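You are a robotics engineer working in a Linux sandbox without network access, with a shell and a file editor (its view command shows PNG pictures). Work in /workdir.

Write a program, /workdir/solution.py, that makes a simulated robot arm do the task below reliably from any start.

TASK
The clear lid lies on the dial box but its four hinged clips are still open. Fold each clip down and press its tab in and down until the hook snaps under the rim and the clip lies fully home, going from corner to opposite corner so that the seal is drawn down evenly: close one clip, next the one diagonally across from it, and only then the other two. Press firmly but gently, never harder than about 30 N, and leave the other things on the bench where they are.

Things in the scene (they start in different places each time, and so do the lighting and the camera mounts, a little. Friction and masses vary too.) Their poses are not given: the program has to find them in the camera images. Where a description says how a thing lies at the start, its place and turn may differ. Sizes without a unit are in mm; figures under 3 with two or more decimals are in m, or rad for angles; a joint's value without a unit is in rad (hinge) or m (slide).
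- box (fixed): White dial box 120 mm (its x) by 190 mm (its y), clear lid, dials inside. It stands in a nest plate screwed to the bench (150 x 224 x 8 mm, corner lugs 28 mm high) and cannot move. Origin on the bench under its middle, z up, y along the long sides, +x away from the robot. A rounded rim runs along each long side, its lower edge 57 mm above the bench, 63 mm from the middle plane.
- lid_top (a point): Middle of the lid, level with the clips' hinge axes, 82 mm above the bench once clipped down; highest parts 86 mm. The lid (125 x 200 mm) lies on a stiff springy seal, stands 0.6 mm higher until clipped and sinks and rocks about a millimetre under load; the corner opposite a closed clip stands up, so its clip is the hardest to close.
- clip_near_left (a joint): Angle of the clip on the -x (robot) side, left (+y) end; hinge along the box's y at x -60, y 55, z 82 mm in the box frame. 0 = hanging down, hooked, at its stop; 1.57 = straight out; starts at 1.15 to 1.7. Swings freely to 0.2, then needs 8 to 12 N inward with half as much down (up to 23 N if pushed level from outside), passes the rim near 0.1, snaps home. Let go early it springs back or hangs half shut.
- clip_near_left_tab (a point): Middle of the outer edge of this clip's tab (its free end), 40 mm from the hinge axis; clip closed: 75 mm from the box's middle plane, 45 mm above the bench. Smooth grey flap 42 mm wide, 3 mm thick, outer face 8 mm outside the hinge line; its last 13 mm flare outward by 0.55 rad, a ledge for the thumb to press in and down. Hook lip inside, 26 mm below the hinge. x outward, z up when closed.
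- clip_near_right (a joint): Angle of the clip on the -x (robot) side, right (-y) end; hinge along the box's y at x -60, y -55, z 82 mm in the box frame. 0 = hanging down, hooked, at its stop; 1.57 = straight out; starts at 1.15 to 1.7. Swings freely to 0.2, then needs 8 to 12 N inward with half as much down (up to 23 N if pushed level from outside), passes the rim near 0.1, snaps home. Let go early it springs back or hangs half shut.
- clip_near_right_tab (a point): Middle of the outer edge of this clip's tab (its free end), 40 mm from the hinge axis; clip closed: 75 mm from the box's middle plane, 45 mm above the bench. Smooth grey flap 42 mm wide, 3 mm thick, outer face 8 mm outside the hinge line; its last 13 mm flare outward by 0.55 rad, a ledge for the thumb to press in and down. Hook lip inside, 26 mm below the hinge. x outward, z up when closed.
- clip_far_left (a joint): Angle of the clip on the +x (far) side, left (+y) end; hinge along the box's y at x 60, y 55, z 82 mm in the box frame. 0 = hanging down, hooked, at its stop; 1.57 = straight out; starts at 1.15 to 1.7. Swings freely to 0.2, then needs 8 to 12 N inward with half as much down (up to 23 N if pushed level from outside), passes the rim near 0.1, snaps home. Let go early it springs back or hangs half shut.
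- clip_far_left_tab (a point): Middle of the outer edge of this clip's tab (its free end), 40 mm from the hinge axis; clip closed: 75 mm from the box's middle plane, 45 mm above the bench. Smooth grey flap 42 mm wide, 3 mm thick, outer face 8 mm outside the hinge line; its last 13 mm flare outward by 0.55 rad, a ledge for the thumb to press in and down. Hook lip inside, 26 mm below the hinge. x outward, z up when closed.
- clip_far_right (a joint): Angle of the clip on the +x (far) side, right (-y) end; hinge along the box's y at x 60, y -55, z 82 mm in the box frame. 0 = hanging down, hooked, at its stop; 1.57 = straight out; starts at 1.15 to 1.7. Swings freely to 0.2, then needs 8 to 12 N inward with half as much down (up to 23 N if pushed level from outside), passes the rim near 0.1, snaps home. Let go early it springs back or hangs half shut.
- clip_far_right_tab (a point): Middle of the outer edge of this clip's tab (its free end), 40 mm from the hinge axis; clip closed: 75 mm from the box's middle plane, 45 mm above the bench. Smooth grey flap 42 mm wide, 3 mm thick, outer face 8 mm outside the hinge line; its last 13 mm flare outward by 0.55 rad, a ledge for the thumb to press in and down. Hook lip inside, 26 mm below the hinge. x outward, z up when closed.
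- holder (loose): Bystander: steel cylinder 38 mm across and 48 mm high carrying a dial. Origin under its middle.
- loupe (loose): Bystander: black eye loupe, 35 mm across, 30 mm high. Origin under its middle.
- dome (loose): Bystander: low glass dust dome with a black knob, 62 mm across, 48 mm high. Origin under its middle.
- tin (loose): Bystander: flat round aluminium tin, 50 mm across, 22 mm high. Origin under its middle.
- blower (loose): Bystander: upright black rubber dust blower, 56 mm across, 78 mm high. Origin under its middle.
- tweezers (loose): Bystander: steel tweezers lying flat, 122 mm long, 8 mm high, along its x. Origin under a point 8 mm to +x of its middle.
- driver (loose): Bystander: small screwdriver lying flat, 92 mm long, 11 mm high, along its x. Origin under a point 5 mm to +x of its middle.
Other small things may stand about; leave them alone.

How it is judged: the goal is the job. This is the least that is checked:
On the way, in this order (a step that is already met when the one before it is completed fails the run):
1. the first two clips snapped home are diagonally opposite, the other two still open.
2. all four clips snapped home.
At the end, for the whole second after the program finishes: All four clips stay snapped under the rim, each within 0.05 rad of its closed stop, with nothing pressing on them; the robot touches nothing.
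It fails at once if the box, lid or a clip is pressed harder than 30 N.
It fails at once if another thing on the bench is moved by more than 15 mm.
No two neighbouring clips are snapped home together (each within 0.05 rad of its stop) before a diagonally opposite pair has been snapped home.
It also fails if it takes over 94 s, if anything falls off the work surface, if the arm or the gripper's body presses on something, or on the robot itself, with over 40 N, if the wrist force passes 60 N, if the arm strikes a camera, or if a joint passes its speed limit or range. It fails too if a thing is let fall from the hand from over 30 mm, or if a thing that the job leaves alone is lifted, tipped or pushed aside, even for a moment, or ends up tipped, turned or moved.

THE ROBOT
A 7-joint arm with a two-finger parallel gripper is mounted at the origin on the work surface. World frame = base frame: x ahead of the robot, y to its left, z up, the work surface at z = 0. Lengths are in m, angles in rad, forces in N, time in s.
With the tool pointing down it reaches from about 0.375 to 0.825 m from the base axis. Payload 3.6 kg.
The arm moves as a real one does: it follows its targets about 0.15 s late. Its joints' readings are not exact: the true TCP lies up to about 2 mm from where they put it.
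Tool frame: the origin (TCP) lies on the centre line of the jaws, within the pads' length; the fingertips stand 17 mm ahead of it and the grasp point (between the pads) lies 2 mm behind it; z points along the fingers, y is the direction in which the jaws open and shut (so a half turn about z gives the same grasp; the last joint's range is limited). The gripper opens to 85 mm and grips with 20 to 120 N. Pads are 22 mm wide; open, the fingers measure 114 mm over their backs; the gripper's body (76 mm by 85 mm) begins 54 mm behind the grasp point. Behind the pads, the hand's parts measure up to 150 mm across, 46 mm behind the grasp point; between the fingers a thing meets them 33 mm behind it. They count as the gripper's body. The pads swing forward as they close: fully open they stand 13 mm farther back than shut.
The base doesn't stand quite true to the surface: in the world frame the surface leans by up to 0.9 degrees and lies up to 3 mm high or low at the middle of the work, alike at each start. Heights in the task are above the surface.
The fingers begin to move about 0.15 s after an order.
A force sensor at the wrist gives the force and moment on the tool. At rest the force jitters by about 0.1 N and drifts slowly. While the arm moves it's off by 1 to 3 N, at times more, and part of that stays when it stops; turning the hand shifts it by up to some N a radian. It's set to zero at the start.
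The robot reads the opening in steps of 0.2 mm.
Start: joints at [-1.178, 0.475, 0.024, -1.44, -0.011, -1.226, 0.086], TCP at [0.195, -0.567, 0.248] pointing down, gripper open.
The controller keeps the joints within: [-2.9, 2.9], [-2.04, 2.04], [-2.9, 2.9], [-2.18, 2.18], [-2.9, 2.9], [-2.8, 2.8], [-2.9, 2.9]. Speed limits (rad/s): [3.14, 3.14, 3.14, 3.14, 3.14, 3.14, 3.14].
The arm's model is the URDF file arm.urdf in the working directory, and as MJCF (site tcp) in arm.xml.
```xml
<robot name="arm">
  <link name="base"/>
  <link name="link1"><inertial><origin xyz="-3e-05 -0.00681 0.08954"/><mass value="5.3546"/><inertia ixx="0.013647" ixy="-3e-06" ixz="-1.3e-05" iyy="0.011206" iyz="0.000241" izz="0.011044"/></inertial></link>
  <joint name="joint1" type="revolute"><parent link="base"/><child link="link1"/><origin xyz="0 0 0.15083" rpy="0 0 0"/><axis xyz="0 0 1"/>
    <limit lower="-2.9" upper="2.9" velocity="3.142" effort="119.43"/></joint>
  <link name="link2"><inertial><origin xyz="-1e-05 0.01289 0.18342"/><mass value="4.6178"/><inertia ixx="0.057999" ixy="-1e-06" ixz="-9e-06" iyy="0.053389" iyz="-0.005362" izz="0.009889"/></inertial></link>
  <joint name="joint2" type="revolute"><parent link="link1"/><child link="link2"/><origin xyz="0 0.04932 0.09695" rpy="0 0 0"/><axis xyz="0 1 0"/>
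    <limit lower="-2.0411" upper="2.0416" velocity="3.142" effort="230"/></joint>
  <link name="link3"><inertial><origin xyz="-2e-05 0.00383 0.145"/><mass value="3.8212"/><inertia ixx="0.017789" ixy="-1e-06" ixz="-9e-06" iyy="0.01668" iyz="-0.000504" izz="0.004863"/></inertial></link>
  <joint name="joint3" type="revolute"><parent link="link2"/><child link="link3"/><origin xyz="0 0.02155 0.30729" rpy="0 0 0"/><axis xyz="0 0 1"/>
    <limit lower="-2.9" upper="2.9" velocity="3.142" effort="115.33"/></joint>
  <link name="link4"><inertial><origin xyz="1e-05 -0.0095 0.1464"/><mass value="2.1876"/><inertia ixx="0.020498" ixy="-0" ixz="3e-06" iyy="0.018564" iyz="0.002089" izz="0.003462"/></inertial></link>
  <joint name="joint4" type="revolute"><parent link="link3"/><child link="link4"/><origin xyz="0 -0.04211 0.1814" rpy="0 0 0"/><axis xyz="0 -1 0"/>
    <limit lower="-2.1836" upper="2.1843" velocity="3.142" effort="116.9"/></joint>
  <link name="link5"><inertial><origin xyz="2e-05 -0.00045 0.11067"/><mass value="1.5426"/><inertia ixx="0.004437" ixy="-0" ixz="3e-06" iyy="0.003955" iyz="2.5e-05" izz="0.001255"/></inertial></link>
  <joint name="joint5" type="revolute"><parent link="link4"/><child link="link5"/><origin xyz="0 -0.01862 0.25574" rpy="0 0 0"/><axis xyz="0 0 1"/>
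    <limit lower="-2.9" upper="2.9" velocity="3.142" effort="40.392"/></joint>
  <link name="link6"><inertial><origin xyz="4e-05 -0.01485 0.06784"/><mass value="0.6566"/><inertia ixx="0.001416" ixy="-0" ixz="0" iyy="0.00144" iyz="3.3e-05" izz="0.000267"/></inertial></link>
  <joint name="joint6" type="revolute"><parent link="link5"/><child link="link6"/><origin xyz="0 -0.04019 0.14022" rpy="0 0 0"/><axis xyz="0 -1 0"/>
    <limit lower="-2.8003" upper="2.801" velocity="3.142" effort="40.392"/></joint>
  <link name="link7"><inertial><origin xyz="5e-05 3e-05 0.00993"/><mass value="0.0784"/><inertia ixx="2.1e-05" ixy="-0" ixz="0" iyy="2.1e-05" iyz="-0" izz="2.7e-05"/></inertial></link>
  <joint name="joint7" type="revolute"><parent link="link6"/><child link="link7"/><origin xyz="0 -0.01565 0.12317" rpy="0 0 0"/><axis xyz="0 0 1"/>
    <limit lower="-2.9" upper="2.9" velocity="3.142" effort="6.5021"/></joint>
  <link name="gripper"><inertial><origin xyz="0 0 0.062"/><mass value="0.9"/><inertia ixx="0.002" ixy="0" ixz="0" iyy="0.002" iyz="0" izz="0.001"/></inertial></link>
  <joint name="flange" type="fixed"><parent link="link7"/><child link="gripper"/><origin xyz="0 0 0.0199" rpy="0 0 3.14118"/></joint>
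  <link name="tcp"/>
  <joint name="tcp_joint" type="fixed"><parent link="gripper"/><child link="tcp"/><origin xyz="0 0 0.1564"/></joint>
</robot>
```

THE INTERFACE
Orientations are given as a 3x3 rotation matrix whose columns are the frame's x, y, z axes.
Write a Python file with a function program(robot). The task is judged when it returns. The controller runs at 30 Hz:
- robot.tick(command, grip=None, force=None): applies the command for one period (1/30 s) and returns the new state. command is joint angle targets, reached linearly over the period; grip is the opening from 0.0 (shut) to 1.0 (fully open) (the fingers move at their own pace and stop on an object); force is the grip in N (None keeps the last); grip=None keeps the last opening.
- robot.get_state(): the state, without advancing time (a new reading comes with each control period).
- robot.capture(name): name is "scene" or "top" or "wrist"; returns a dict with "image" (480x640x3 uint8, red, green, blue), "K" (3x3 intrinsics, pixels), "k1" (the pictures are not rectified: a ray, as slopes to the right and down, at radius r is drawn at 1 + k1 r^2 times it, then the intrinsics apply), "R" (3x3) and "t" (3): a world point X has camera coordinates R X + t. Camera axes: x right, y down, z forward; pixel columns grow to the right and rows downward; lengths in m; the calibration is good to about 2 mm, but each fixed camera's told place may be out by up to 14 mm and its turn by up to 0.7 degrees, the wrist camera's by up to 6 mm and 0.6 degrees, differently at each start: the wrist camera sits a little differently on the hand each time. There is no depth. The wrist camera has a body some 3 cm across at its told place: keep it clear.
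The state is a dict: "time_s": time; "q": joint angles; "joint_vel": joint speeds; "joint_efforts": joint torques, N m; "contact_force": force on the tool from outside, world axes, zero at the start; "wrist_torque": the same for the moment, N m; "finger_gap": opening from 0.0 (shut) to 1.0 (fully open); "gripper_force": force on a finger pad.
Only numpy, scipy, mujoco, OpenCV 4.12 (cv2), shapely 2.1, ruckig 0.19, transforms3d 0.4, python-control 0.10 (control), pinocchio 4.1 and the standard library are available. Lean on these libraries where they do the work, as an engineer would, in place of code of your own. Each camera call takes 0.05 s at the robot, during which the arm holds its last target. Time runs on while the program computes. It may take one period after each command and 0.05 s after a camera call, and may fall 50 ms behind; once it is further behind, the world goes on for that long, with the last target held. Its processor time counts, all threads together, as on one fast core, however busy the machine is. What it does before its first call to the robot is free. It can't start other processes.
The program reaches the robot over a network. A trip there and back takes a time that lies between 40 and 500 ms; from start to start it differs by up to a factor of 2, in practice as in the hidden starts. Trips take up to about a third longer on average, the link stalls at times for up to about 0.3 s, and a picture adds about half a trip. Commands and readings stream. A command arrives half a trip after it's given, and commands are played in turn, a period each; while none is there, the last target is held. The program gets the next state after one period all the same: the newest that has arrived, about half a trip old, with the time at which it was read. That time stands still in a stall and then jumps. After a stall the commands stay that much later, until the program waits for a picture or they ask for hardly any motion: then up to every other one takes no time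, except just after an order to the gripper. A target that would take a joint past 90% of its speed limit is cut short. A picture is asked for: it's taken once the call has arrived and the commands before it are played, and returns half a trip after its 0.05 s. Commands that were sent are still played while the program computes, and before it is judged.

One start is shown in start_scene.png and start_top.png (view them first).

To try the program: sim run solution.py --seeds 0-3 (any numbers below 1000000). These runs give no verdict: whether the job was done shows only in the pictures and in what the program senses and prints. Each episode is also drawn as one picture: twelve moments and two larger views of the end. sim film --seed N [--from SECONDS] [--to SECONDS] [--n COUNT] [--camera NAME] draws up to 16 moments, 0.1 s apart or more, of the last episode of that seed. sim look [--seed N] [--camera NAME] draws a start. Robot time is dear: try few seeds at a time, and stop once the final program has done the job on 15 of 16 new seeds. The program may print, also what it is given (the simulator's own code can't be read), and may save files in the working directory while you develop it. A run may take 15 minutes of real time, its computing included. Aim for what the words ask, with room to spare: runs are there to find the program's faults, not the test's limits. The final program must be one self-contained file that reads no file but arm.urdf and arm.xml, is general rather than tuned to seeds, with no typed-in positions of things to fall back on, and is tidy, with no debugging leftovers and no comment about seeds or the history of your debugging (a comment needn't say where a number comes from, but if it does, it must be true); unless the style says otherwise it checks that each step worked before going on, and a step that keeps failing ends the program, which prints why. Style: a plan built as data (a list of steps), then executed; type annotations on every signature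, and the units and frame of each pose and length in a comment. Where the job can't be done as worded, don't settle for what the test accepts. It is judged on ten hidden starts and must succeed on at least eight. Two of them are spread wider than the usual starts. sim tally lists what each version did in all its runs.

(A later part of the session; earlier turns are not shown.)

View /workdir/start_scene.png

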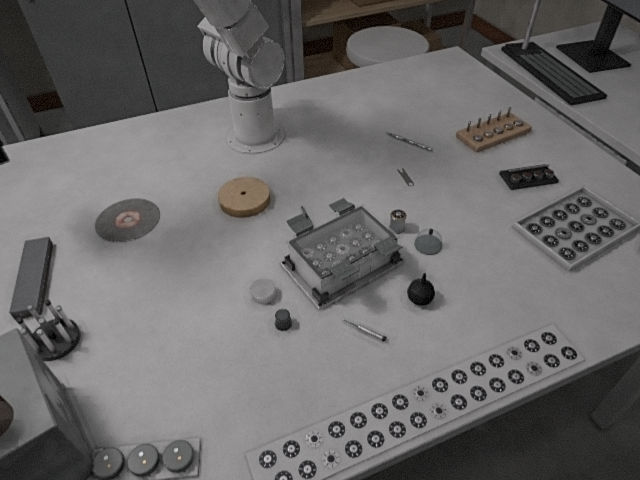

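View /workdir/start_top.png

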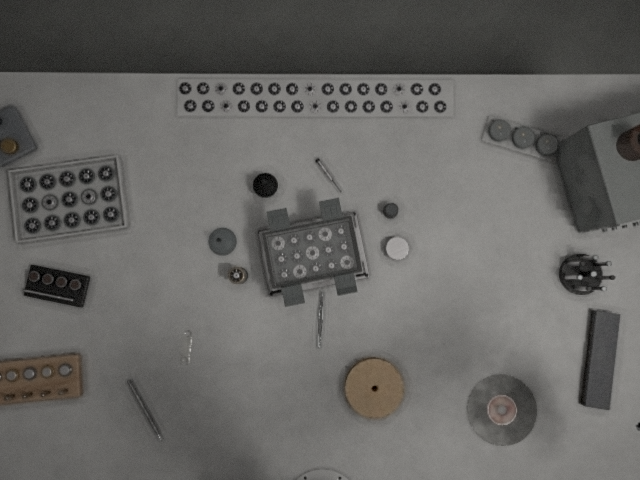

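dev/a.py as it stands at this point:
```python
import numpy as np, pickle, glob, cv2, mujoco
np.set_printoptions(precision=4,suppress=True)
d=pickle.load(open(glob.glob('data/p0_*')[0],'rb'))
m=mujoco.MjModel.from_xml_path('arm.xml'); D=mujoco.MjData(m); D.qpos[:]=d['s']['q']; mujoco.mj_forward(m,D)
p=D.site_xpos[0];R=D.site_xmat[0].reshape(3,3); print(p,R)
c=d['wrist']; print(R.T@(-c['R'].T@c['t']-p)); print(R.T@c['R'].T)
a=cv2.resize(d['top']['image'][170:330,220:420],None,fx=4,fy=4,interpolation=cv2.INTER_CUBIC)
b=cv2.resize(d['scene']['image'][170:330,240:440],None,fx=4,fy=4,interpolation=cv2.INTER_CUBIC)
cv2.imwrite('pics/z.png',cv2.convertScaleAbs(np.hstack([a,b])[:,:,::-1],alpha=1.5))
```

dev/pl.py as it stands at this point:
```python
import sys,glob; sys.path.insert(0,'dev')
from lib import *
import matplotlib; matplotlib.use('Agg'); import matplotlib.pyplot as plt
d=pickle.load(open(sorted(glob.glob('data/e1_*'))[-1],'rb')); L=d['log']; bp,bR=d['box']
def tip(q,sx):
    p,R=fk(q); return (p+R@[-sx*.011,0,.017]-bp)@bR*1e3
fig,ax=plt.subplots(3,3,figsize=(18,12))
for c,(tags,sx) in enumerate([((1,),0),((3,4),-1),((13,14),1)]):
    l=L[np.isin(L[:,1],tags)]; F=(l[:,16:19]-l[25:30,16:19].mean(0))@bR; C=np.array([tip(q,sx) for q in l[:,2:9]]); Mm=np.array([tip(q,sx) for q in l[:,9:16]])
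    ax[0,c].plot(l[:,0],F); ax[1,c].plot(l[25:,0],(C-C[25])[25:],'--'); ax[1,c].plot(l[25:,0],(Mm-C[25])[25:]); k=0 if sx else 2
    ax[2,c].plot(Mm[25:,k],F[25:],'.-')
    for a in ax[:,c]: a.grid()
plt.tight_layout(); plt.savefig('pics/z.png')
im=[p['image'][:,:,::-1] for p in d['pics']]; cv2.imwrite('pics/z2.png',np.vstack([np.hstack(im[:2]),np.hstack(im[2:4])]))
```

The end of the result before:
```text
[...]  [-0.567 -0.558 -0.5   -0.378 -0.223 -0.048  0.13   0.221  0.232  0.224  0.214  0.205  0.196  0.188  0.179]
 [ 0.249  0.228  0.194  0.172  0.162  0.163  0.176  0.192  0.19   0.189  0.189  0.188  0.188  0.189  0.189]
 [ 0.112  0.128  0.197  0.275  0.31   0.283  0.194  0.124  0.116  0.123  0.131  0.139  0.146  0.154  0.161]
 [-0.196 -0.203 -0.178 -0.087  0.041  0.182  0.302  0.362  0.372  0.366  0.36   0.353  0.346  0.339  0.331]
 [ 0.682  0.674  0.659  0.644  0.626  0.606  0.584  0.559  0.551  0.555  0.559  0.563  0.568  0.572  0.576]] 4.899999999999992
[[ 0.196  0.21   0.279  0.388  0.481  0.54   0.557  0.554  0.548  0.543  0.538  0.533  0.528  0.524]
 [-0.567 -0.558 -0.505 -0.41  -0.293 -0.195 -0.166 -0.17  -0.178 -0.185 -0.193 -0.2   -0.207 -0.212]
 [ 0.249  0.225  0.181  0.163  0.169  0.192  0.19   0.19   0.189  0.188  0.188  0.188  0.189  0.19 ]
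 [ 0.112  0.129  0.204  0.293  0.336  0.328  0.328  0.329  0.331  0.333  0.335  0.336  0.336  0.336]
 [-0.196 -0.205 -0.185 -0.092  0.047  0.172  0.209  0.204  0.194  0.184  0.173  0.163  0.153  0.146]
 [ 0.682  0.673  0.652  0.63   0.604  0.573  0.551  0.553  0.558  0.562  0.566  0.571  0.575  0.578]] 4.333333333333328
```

```bash
cd /workdir; sim run solution.py --seeds 200-203 | grep -v -e 'come to' -e printed
```

```text
seed 200: ran (65.83 s, 0.53 s of it while the program computed)
  peaks (forces smoothed over 0.04 s; joint_speed as a share of its limit): {'wrist_N': 12.26, 'joint_speed': 0.41}
    spot the box: top camera, outline score 0.60
    measure the box: at [0.5625 0.1068] m, turned -0.424 rad
    touch the lid: -1.4 mm from the height seen
    close the near left clip: on its stop 7.2 mm past the rim, held with 5 N
    close the far right clip: on its stop 7.9 mm past the rim, held with 12 N
    close the near right clip: on its stop 6.6 mm past the rim, held with 8 N
    close the far left clip: on its stop 7.0 mm past the rim, held with 11 N
    All four clips are home.
seed 201: ran (70.11 s, 0.6 s of it while the program computed)
  peaks (forces smoothed over 0.04 s; joint_speed as a share of its limit): {'wrist_N': 13.63, 'joint_speed': 0.42}
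    spot the box: top camera, outline score 0.51
    measure the box: at [0.5553 0.0323] m, turned 0.325 rad
    touch the lid: -0.9 mm from the height seen
    close the near left clip: on its stop 7.5 mm past the rim, held with 11 N
    close the far right clip: on its stop 7.7 mm past the rim, held with 12 N
    close the near right clip: on its stop 6.9 mm past the rim, held with 11 N
    close the far left clip: on its stop 7.3 mm past the rim, held with 13 N
    All four clips are home.
seed 202: ran (66.11 s, 0.58 s of it while the program computed)
  peaks (forces smoothed over 0.04 s; joint_speed as a share of its limit): {'wrist_N': 9.94, 'joint_speed': 0.42}
    spot the box: top camera, outline score 0.72
    measure the box: at [ 0.5999 -0.091 ] m, turned 0.100 rad
    touch the lid: -0.0 mm from the height seen
    close the near left clip: on its stop 7.3 mm past the rim, held with 9 N
    close the far right clip: on its stop 7.7 mm past the rim, held with 10 N
    close the near right clip: on its stop 6.7 mm past the rim, held with 8 N
    close the far left clip: on its stop 7.0 mm past the rim, held with 9 N
    All four clips are home.
seed 203: ran (67.79 s, 0.53 s of it while the program computed)
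  peaks (forces smoothed over 0.04 s; joint_speed as a share of its limit): {'wrist_N': 13.47, 'joint_speed': 0.42}
    spot the box: top camera, outline score 0.72
    measure the box: at [ 0.6146 -0.0316] m, turned -0.048 rad
    touch the lid: +1.4 mm from the height seen
    close the near left clip: on its stop 7.5 mm past the rim, held with 10 N
    close the far right clip: on its stop 7.9 mm past the rim, held with 13 N
    close the near right clip: on its stop 7.1 mm past the rim, held with 10 N
    close the far left clip: on its stop 6.7 mm past the rim, held with 8 N
    All four clips are home.
seed 200 drawn, picture: /workdir/pics/film_18_200.png
seed 201 drawn, picture: /workdir/pics/film_18_201.png
seed 202 drawn, picture: /workdir/pics/film_18_202.png
seed 203 drawn, picture: /workdir/pics/film_18_203.png
4 run
```

```bash
cd /workdir; for r in 204-207 208-211 212-215; do sim run solution.py --seeds $r | grep -v -e 'come to' -e printed -e drawn | sed 's/close the //; s/on its stop//; s/past the rim, held with//; s/(forces smoothed.*limit)//'; done
```

```text
seed 204: ran (66.27 s, 0.41 s of it while the program computed)
  peaks : {'wrist_N': 11.93, 'joint_speed': 0.42}
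    spot the box: top camera, outline score 0.51
    measure the box: at [0.5378 0.0931] m, turned -0.320 rad
    touch the lid: -1.2 mm from the height seen
    near left clip:  7.2 mm  7 N
    far right clip:  7.7 mm  11 N
    near right clip:  6.6 mm  7 N
    far left clip:  7.0 mm  10 N
    All four clips are home.
seed 205: ran (69.28 s, 0.46 s of it while the program computed)
  peaks : {'wrist_N': 13.1, 'joint_speed': 0.42}
    spot the box: top camera, outline score 0.48
    measure the box: at [ 0.528  -0.0588] m, turned 0.179 rad
    touch the lid: -3.0 mm from the height seen
    near left clip:  7.2 mm  10 N
    far right clip:  7.9 mm  13 N
    near right clip:  6.7 mm  8 N
    far left clip:  7.2 mm  11 N
    All four clips are home.
seed 206: ran (65.76 s, 0.36 s of it while the program computed)
  peaks : {'wrist_N': 12.58, 'joint_speed': 0.42}
    spot the box: top camera, outline score 0.48
    measure the box: at [ 0.5778 -0.0768] m, turned 0.139 rad
    touch the lid: -0.6 mm from the height seen
    near left clip:  7.3 mm  9 N
    far right clip:  7.8 mm  12 N
    near right clip:  6.6 mm  8 N
    far left clip:  7.0 mm  11 N
    All four clips are home.
seed 207: ran (68.21 s, 0.39 s of it while the program computed)
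  peaks : {'wrist_N': 15.0, 'joint_speed': 0.42}
    spot the box: top camera, outline score 0.45
    measure the box: at [ 0.5893 -0.0592] m, turned -0.425 rad
    touch the lid: -1.7 mm from the height seen
    near left clip:  7.3 mm  9 N
    far right clip:  8.0 mm  15 N
    near right clip:  6.7 mm  8 N
    far left clip:  7.1 mm  11 N
    All four clips are home.
4 run
seed 208: ran (69.42 s, 0.47 s of it while the program computed)
  peaks : {'wrist_N': 12.65, 'joint_speed': 0.42}
    spot the box: top camera, outline score 0.67
    measure the box: at [0.5766 0.0548] m, turned 0.157 rad
    touch the lid: -3.8 mm from the height seen
    near left clip:  7.4 mm  9 N
    far right clip:  7.8 mm  12 N
    near right clip:  6.8 mm  9 N
    far left clip:  7.1 mm  11 N
    All four clips are home.
seed 209: ran (65.81 s, 0.28 s of it while the program computed)
  peaks : {'wrist_N': 12.61, 'joint_speed': 0.42}
    spot the box: top camera, outline score 0.49
    measure the box: at [0.5757 0.1034] m, turned -0.058 rad
    touch the lid: -3.4 mm from the height seen
    near left clip:  7.4 mm  7 N
    far right clip:  7.7 mm  12 N
    near right clip:  6.7 mm  7 N
    far left clip:  7.1 mm  12 N
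    All four clips are home.
seed 210: ran (66.84 s, 0.34 s of it while the program computed)
  peaks : {'wrist_N': 12.3, 'joint_speed': 0.42}
    spot the box: top camera, outline score 0.61
    measure the box: at [0.5755 0.016 ] m, turned 0.428 rad
    touch the lid: -1.5 mm from the height seen
    near left clip:  7.4 mm  8 N
    far right clip:  7.7 mm  11 N
    near right clip:  6.8 mm  8 N
    far left clip:  7.1 mm  12 N
    All four clips are home.
seed 211: ran (67.38 s, 0.47 s of it while the program computed)
  peaks : {'wrist_N': 12.28, 'joint_speed': 0.42}
    spot the box: top camera, outline score 0.49
    measure the box: at [0.524 0.073] m, turned 0.211 rad
    touch the lid: -2.5 mm from the height seen
    near left clip:  7.3 mm  9 N
    far right clip:  7.6 mm  11 N
    near right clip:  6.8 mm  8 N
    far left clip:  7.0 mm  12 N
    All four clips are home.
4 run
seed 212: ran (70.52 s, 0.68 s of it while the program computed)
  peaks : {'wrist_N': 12.82, 'joint_speed': 0.42}
    spot the box: top camera, outline score 0.49
    measure the box: at [0.5468 0.0427] m, turned 0.614 rad
    touch the lid: -2.7 mm from the height seen
    near left clip:  7.3 mm  11 N
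    far right clip:  7.7 mm  10 N
    near right clip:  6.8 mm  13 N
    far left clip:  7.0 mm  11 N
    All four clips are home.
seed 213: ran (68.89 s, 0.58 s of it while the program computed)
  peaks : {'wrist_N': 14.28, 'joint_speed': 0.42}
    spot the box: top camera, outline score 0.53
    measure the box: at [ 0.543  -0.1187] m, turned -0.275 rad
    touch the lid: -2.2 mm from the height seen
    near left clip:  7.3 mm  9 N
    far right clip:  7.8 mm  13 N
    near right clip:  6.8 mm  10 N
    far left clip:  7.2 mm  12 N
    All four clips are home.
seed 214: ran (65.53 s, 0.57 s of it while the program computed)
  peaks : {'wrist_N': 11.93, 'joint_speed': 0.42}
    spot the box: top camera, outline score 0.58
    measure the box: at [ 0.5298 -0.0308] m, turned -0.092 rad
    touch the lid: -1.4 mm from the height seen
    near left clip:  7.1 mm  7 N
    far right clip:  7.8 mm  11 N
    near right clip:  6.6 mm  8 N
    far left clip:  7.2 mm  11 N
    All four clips are home.
seed 215: ran (65.4 s, 0.58 s of it while the program computed)
  peaks : {'wrist_N': 12.33, 'joint_speed': 0.42}
    spot the box: top camera, outline score 0.55
    measure the box: at [ 0.5813 -0.0526] m, turned 0.074 rad
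    touch the lid: -0.7 mm from the height seen
    near left clip:  7.2 mm  8 N
    far right clip:  7.9 mm  12 N
    near right clip:  6.6 mm  8 N
    far left clip:  7.2 mm  12 N
    All four clips are home.
4 run
```

```bash
cd /workdir; for s in $(seq 200 215); do f=$(sim look --seed $s --camera top | awk '{print $2}'); mv $f looks/top_$s.png; done
python - <<'E'
import cv2,glob,numpy as np
A=[];W=[]
for s in range(200,216):
    f=cv2.imread(glob.glob(f'pics/film_*_{s}.png')[0]); e=cv2.cvtColor(f[675:,600:],6); b=cv2.resize(cv2.imread(f'looks/top_{s}.png',0),(600,450),interpolation=cv2.INTER_AREA)
    A.append(cv2.resize(cv2.convertScaleAbs(np.dstack([e,e,b]),alpha=1.5)[120:340,160:460],None,fx=1.6,fy=1.6)); W.append(cv2.convertScaleAbs(f[675:1025,60:540],alpha=1.4))
g=lambda A:np.vstack([np.hstack(A[i:i+4]) for i in range(0,16,4)])
cv2.imwrite('pics/z.png',g(A)); cv2.imwrite('pics/z2.png',g(W))
E
sim tally; sed -n 14,90p solution.py; sed -n '/^def touch_lid/,/^# ---.* plan/p' solution.py
```

View /workdir/pics/z.png

View /workdir/pics/z2.png

```text
version 1, dev/probe0.py: 1 runs, on seeds 0; peak wrist force 0 N, highest fall 0 mm, largest shift of a thing to be left alone 0 mm
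version 2, dev/p1.py: 2 runs, on seeds 0-1; peak wrist force 2 N, highest fall 0 mm, largest shift of a thing to be left alone 0 mm
version 3, dev/exp1.py: 1 runs, on seeds 1; peak wrist force 11 N, highest fall 0 mm, largest shift of a thing to be left alone 0 mm
version 4, dev/logged.py: 3 runs, on seeds 2-4; peak wrist force 13 N, highest fall 0 mm, largest shift of a thing to be left alone 0 mm
version 5, dev/logged.py: 3 runs, on seeds 10-12; peak wrist force 15 N, highest fall 0 mm, largest shift of a thing to be left alone 0 mm
version 6, solution.py: 4 runs, on seeds 100-103; peak wrist force 15 N, highest fall 0 mm, largest shift of a thing to be left alone 0 mm
version 7, solution.py as it stands: 16 runs, on seeds 200-215; peak wrist force 15 N, highest fall 0 mm, largest shift of a thing to be left alone 0 mm

from __future__ import annotations

from collections import deque
from dataclasses import dataclass, field
from typing import Any, Callable

import cv2
import mujoco
import numpy as np
from ruckig import InputParameter, Ruckig, Trajectory
from scipy.ndimage import map_coordinates
from scipy.optimize import least_squares
from scipy.spatial.transform import Rotation, Slerp

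cv2.setNumThreads(1)

Array = np.ndarray
Picture = dict[str, Any]  # as returned by robot.capture
Segment = tuple[tuple[float, float], ...]  # start and end (m, box frame x and y), then the normal

# The box: m, box frame.
SEAL_HALF = np.array([0.060, 0.095])  # half sizes (x, y) of the dark seal's outer edge
SEAL_WIDTH = 0.007
SEAL_Z = 0.0775
LID_Z = 0.0826  # top of the unclipped lid
HINGE = np.array([0.060, 0.055, 0.082])  # middle of the far left hinge; the others mirror it
CLIP_HALF_WIDTH = 0.021
OPEN_TAB_X = 0.097  # about where the free end of an open clip stands

# The hand and the arm.
FINGERTIP = 0.017  # m, tool frame z of the shut fingers' end
PAD_HALF_WIDTH = 0.011  # m, along the tool frame's x
DOWN = np.diag([1.0, -1.0, -1.0])  # tool axes with the fingers pointing down
PERIOD = 1 / 30  # s
WORKSPACE_MIDDLE = np.array([0.6, 0.0])  # m, world frame x and y
WORKSPACE_HALF = (0.23, 0.40)  # m, world frame x and y
# Seeds the inverse kinematics (rad). Joint 3 keeps this value: it gives the elbow room at the near clips.
POSTURE = np.array([0.9, 1.0, -1.2, -1.6, 1.0, -1.2, -0.7])
JOINT_MARGIN = 0.02  # rad
SETTLE_DISTANCE = 0.0007  # m between the TCP and its target
SETTLE_TIMEOUT = 3.0  # s

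# Looking.
VIEW_PLACE = np.array([-0.04, 0.0, 0.19])  # m, box frame: TCP that puts the camera over the box
VIEW_PITCH = -0.16  # rad, takes the fingers out of the way between the camera and the box
VIEW_SEARCH = (0.06, 0.06)  # m, world frame x and y, to either side of the rough place
MIN_OUTLINE_SCORE = 0.3
MIN_SEAL_SHARE = 0.5  # of the seal's edge points, within a pixel of the fitted box

# Touching. The arm runs on for up to a second after a force is read, hence the low speeds.
TOUCH_FORCE = 3.0  # N, counts as contact
GIVE_UP_FORCE = 16.0  # N
CREEP_FORCES = (8.0, GIVE_UP_FORCE)  # N, between which the creep slows down
CREEP_SPEEDS = (0.0026, 0.0005)  # m/s, at those forces
FORCE_WINDOW = 3  # readings, whose median is taken as the force
LID_APPROACH = 0.007  # m above the lid's expected height, where the touch starts
LID_STROKE = 0.019  # m down from there, at most

# Closing a clip with the fingertips' inner edge.
LEAN = 0.17  # rad, the hand leans outward so that only that edge meets the clip
LEDGE = np.array([0.0121, -0.0325])  # m, hinge frame: where the closed clip's flared ledge is pressed
ABOVE_CLIP = np.array([0.017, 0.045])  # m, hinge frame: clear of any open clip
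BESIDE_CLIP = np.array([0.023, -0.024])  # m, hinge frame: clear of the closed clip
FOLD_FROM = 2.2  # rad of clip angle, beyond the most open clip
FOLD_TO = 0.37  # rad of clip angle, short of the rim
PRESS_STROKE = 0.020  # m along the ledge's arc from FOLD_TO, at most
SNAP_TRAVEL = (0.0056, 0.0105)  # m along that arc from the rim to the stop, least and most


class StepFailed(Exception):
    """A step did not do its job; the message says why."""


@dataclass(frozen=True)
class Pose:
    """A frame seen from its parent: origin p (m) and axes as the columns of R."""
def touch_lid(job: Job) -> str:
    """Set the box's height by touching the middle of the lid."""
    arm, box = job.arm, job.box

    def over_lid(gap: float) -> Pose:
        """TCP pose (world frame) with the fingertips a gap (m) above the lid's expected height."""
        return box @ Pose(np.array([0.0, 0.0, LID_Z + FINGERTIP + gap]), DOWN)

    clear = over_lid(ABOVE_CLIP[1])
    arm.line_to(clear, 1.1)
    try:
        arm.line_to(over_lid(LID_APPROACH), 0.9)
        arm.settle_and_tare()
        arm.creep(lambda s: over_lid(LID_APPROACH - s), 0.0, LID_STROKE, arm.touching)
        rise = arm.position()[2] - over_lid(0.0).p[2]
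    finally:
        arm.line_to(clear, 0.6)
    job.box = Pose(box.p + [0.0, 0.0, rise], box.R)
    return f"{rise * 1000:+.1f} mm from the height seen"


def press_home(job: Job, clip: Clip) -> str:
    """Press the folded clip through its snap, until it is felt to rest on its stop."""
    arm = job.arm

    def path(distance: float) -> Pose:
        """TCP pose (world frame) a distance (m) along the ledge's arc."""
        return job.box @ clip.hand(ledge_at(FOLD_TO - distance / np.linalg.norm(LEDGE)))

    def advance(age: int = 0) -> float:
        """How far the hand had come (m) age readings ago; under load it stays behind its target."""
        return float(np.linalg.norm(arm.position(age) - path(0.0).p))

    def seated() -> bool:
        return advance() - rim > SNAP_TRAVEL[0] and arm.touching()

    arm.settle_and_tare()
    distance = arm.creep(path, 0.0, PRESS_STROKE, arm.touching)
    # A second try keeps the first one's rim: by then the hook may be past it already.
    rim = job.rim_at.setdefault(clip, advance(FORCE_WINDOW - 1))
    while True:
        distance = arm.creep(path, distance, PRESS_STROKE, seated)
        arm.hold(0.8)  # a force from the snap dies away in this time, a force from the stop stays
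        if seated():
            break
    travel = advance() - rim
    if travel > SNAP_TRAVEL[1]:
        raise StepFailed(f"the fingers stopped {travel * 1000:.1f} mm past the rim, too far to be on the tab")
    return f"on its stop {travel * 1000:.1f} mm past the rim, held with {arm.force():.0f} N"


def close_clip(job: Job, clip: Clip) -> str:
    """Fold a clip down, press it home and lift the hand clear."""
    arm, box = job.arm, job.box
    arm.line_to(box @ clip.hand(ABOVE_CLIP), 1.4)
    arm.line_to(box @ clip.hand(ledge_at(FOLD_FROM)), 0.45)
    try:
        arm.follow(lambda u: box @ clip.hand(ledge_at(FOLD_FROM + u * (FOLD_TO - FOLD_FROM))), 1.8)
        return press_home(job, clip)
    finally:
        arm.line_to(box @ clip.hand(BESIDE_CLIP), 0.5)
        arm.line_to(box @ clip.hand(np.array([BESIDE_CLIP[0], ABOVE_CLIP[1]])), 0.8)


def come_to_rest(job: Job) -> str:
    """Wait until the hand has arrived above the box."""
    job.arm.settle_and_tare()
    return "hand clear of the box"


# -------------------------------------------------------------------------------------- plan
```

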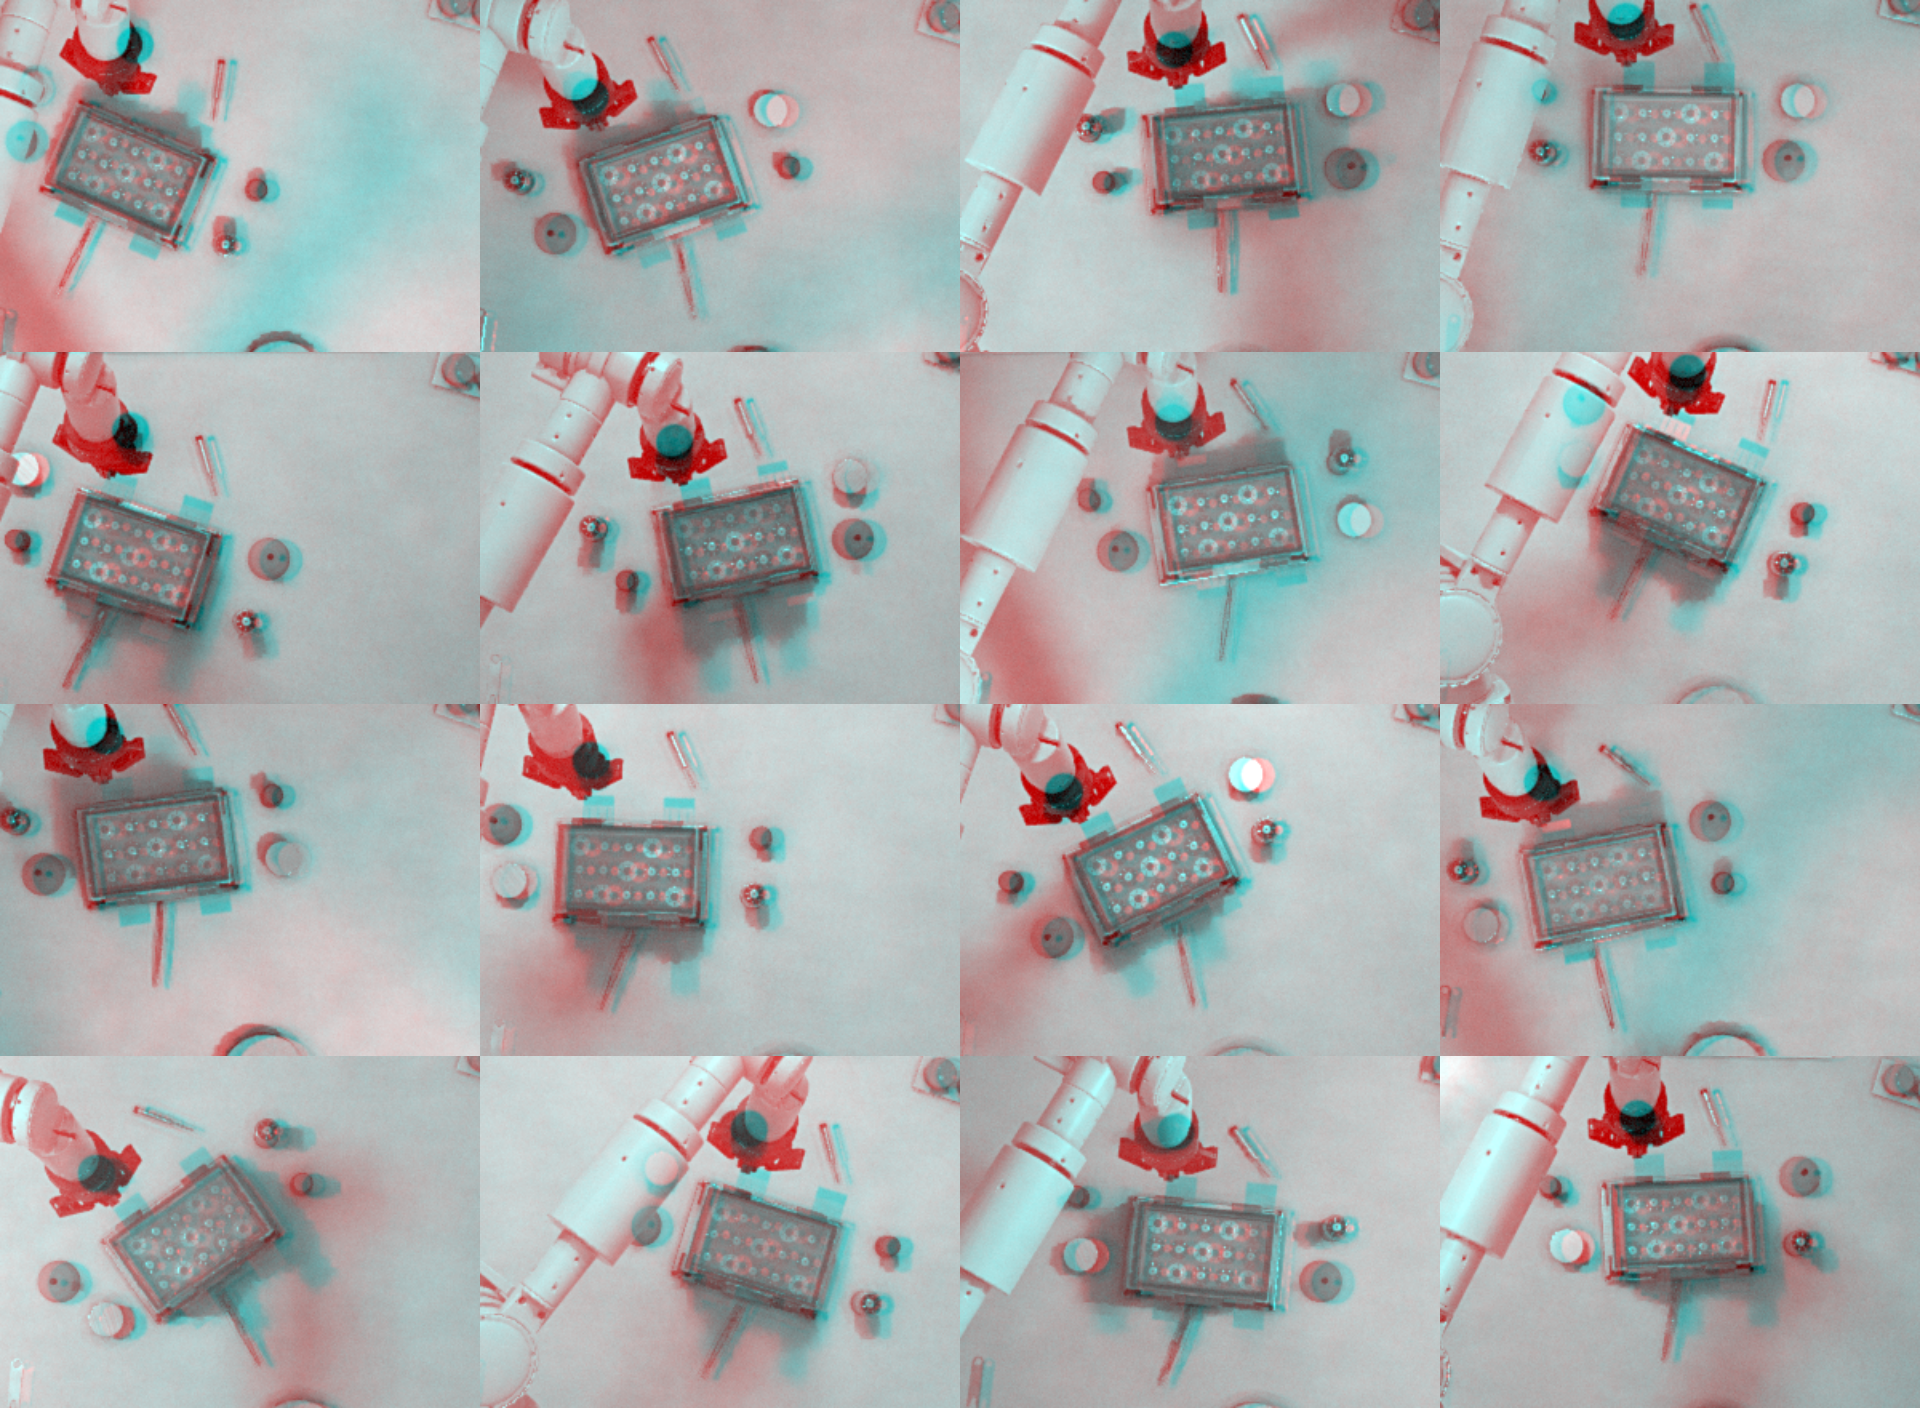

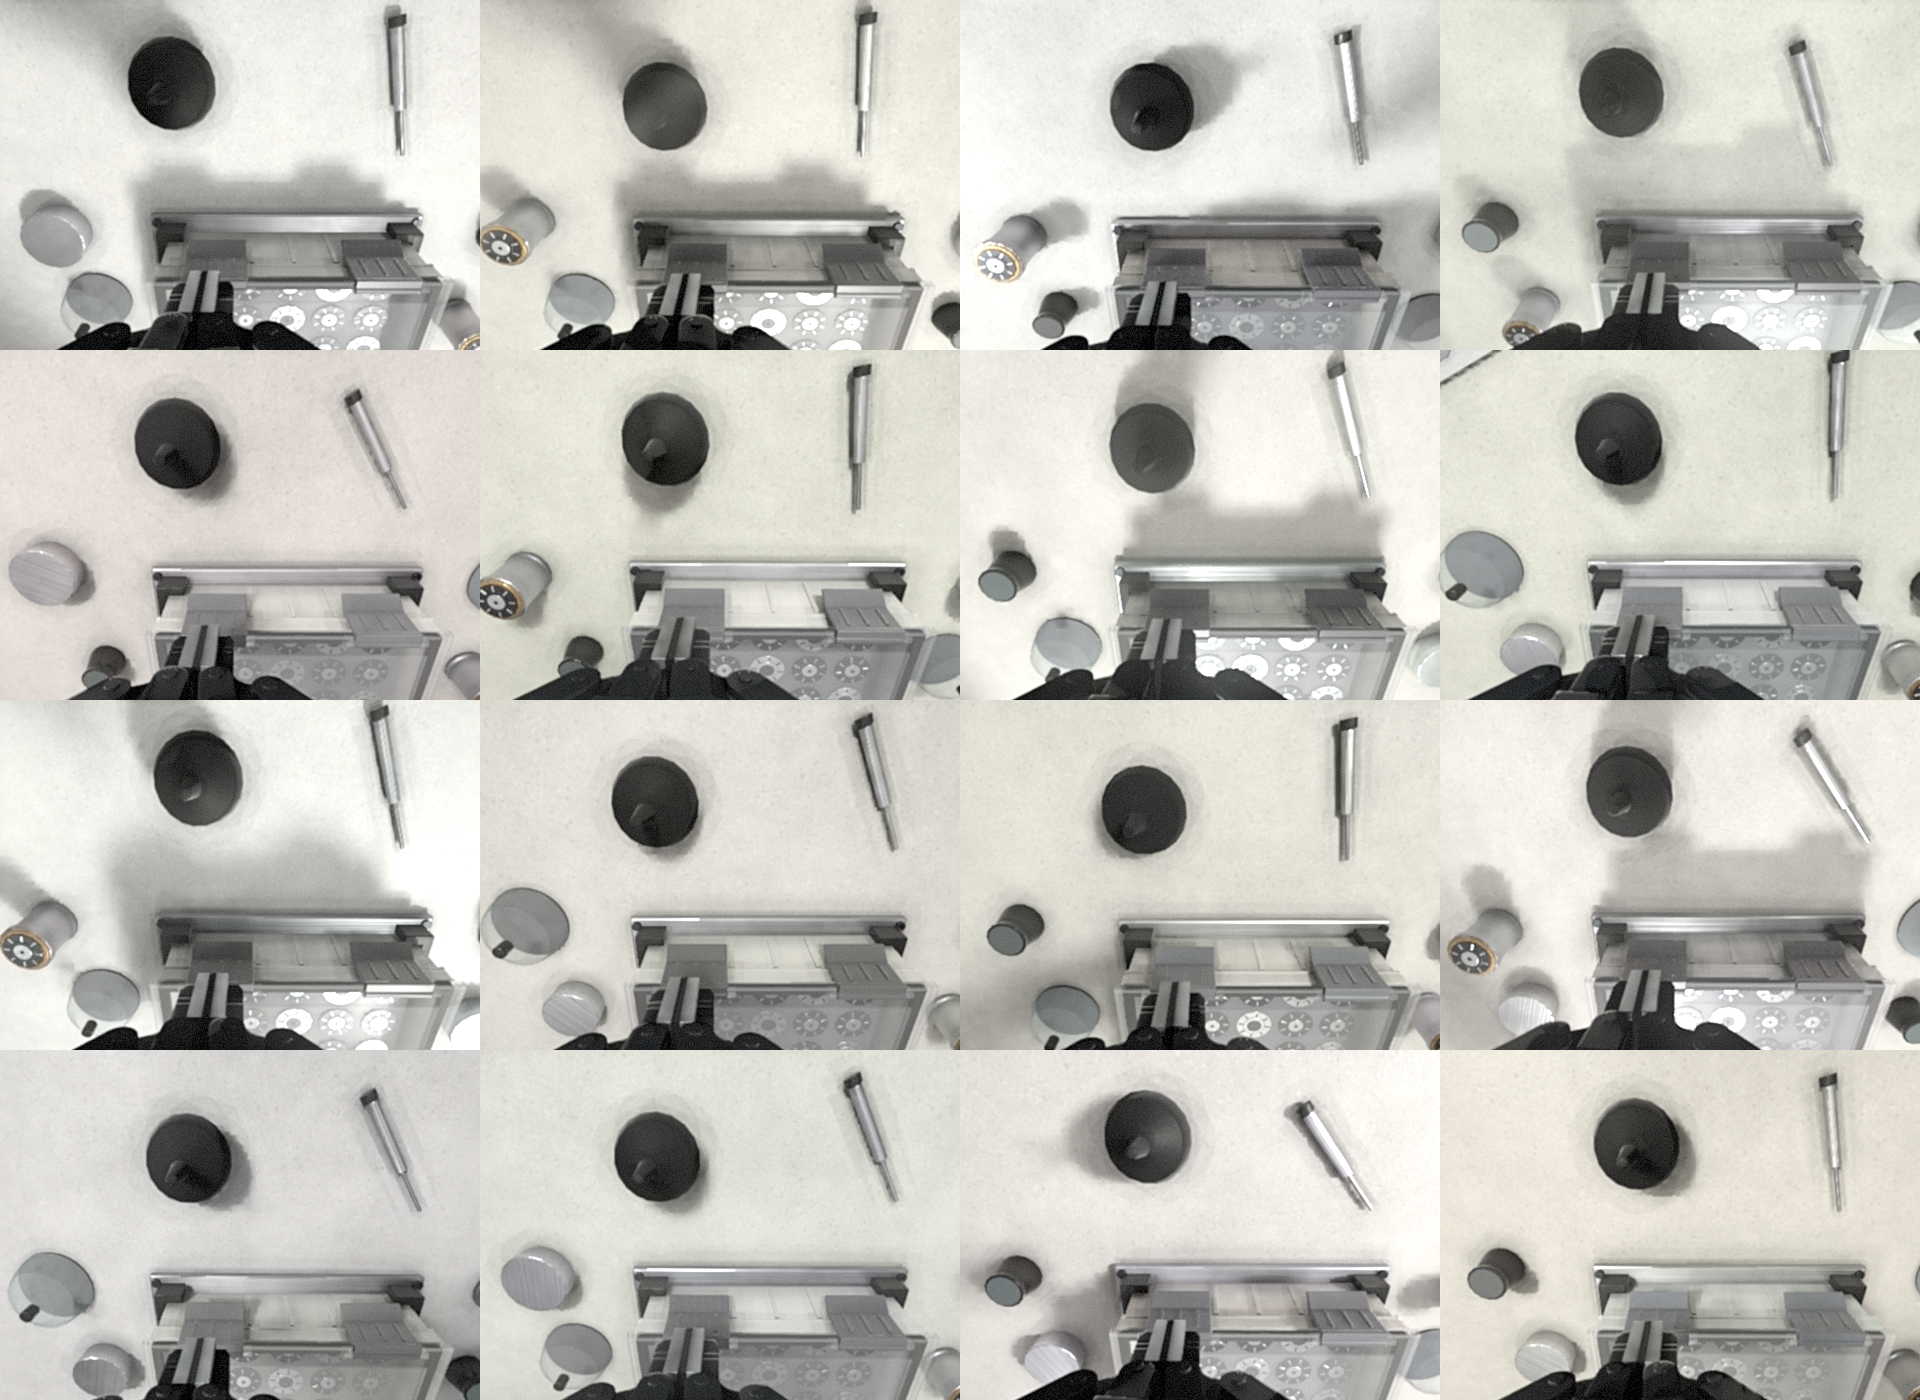

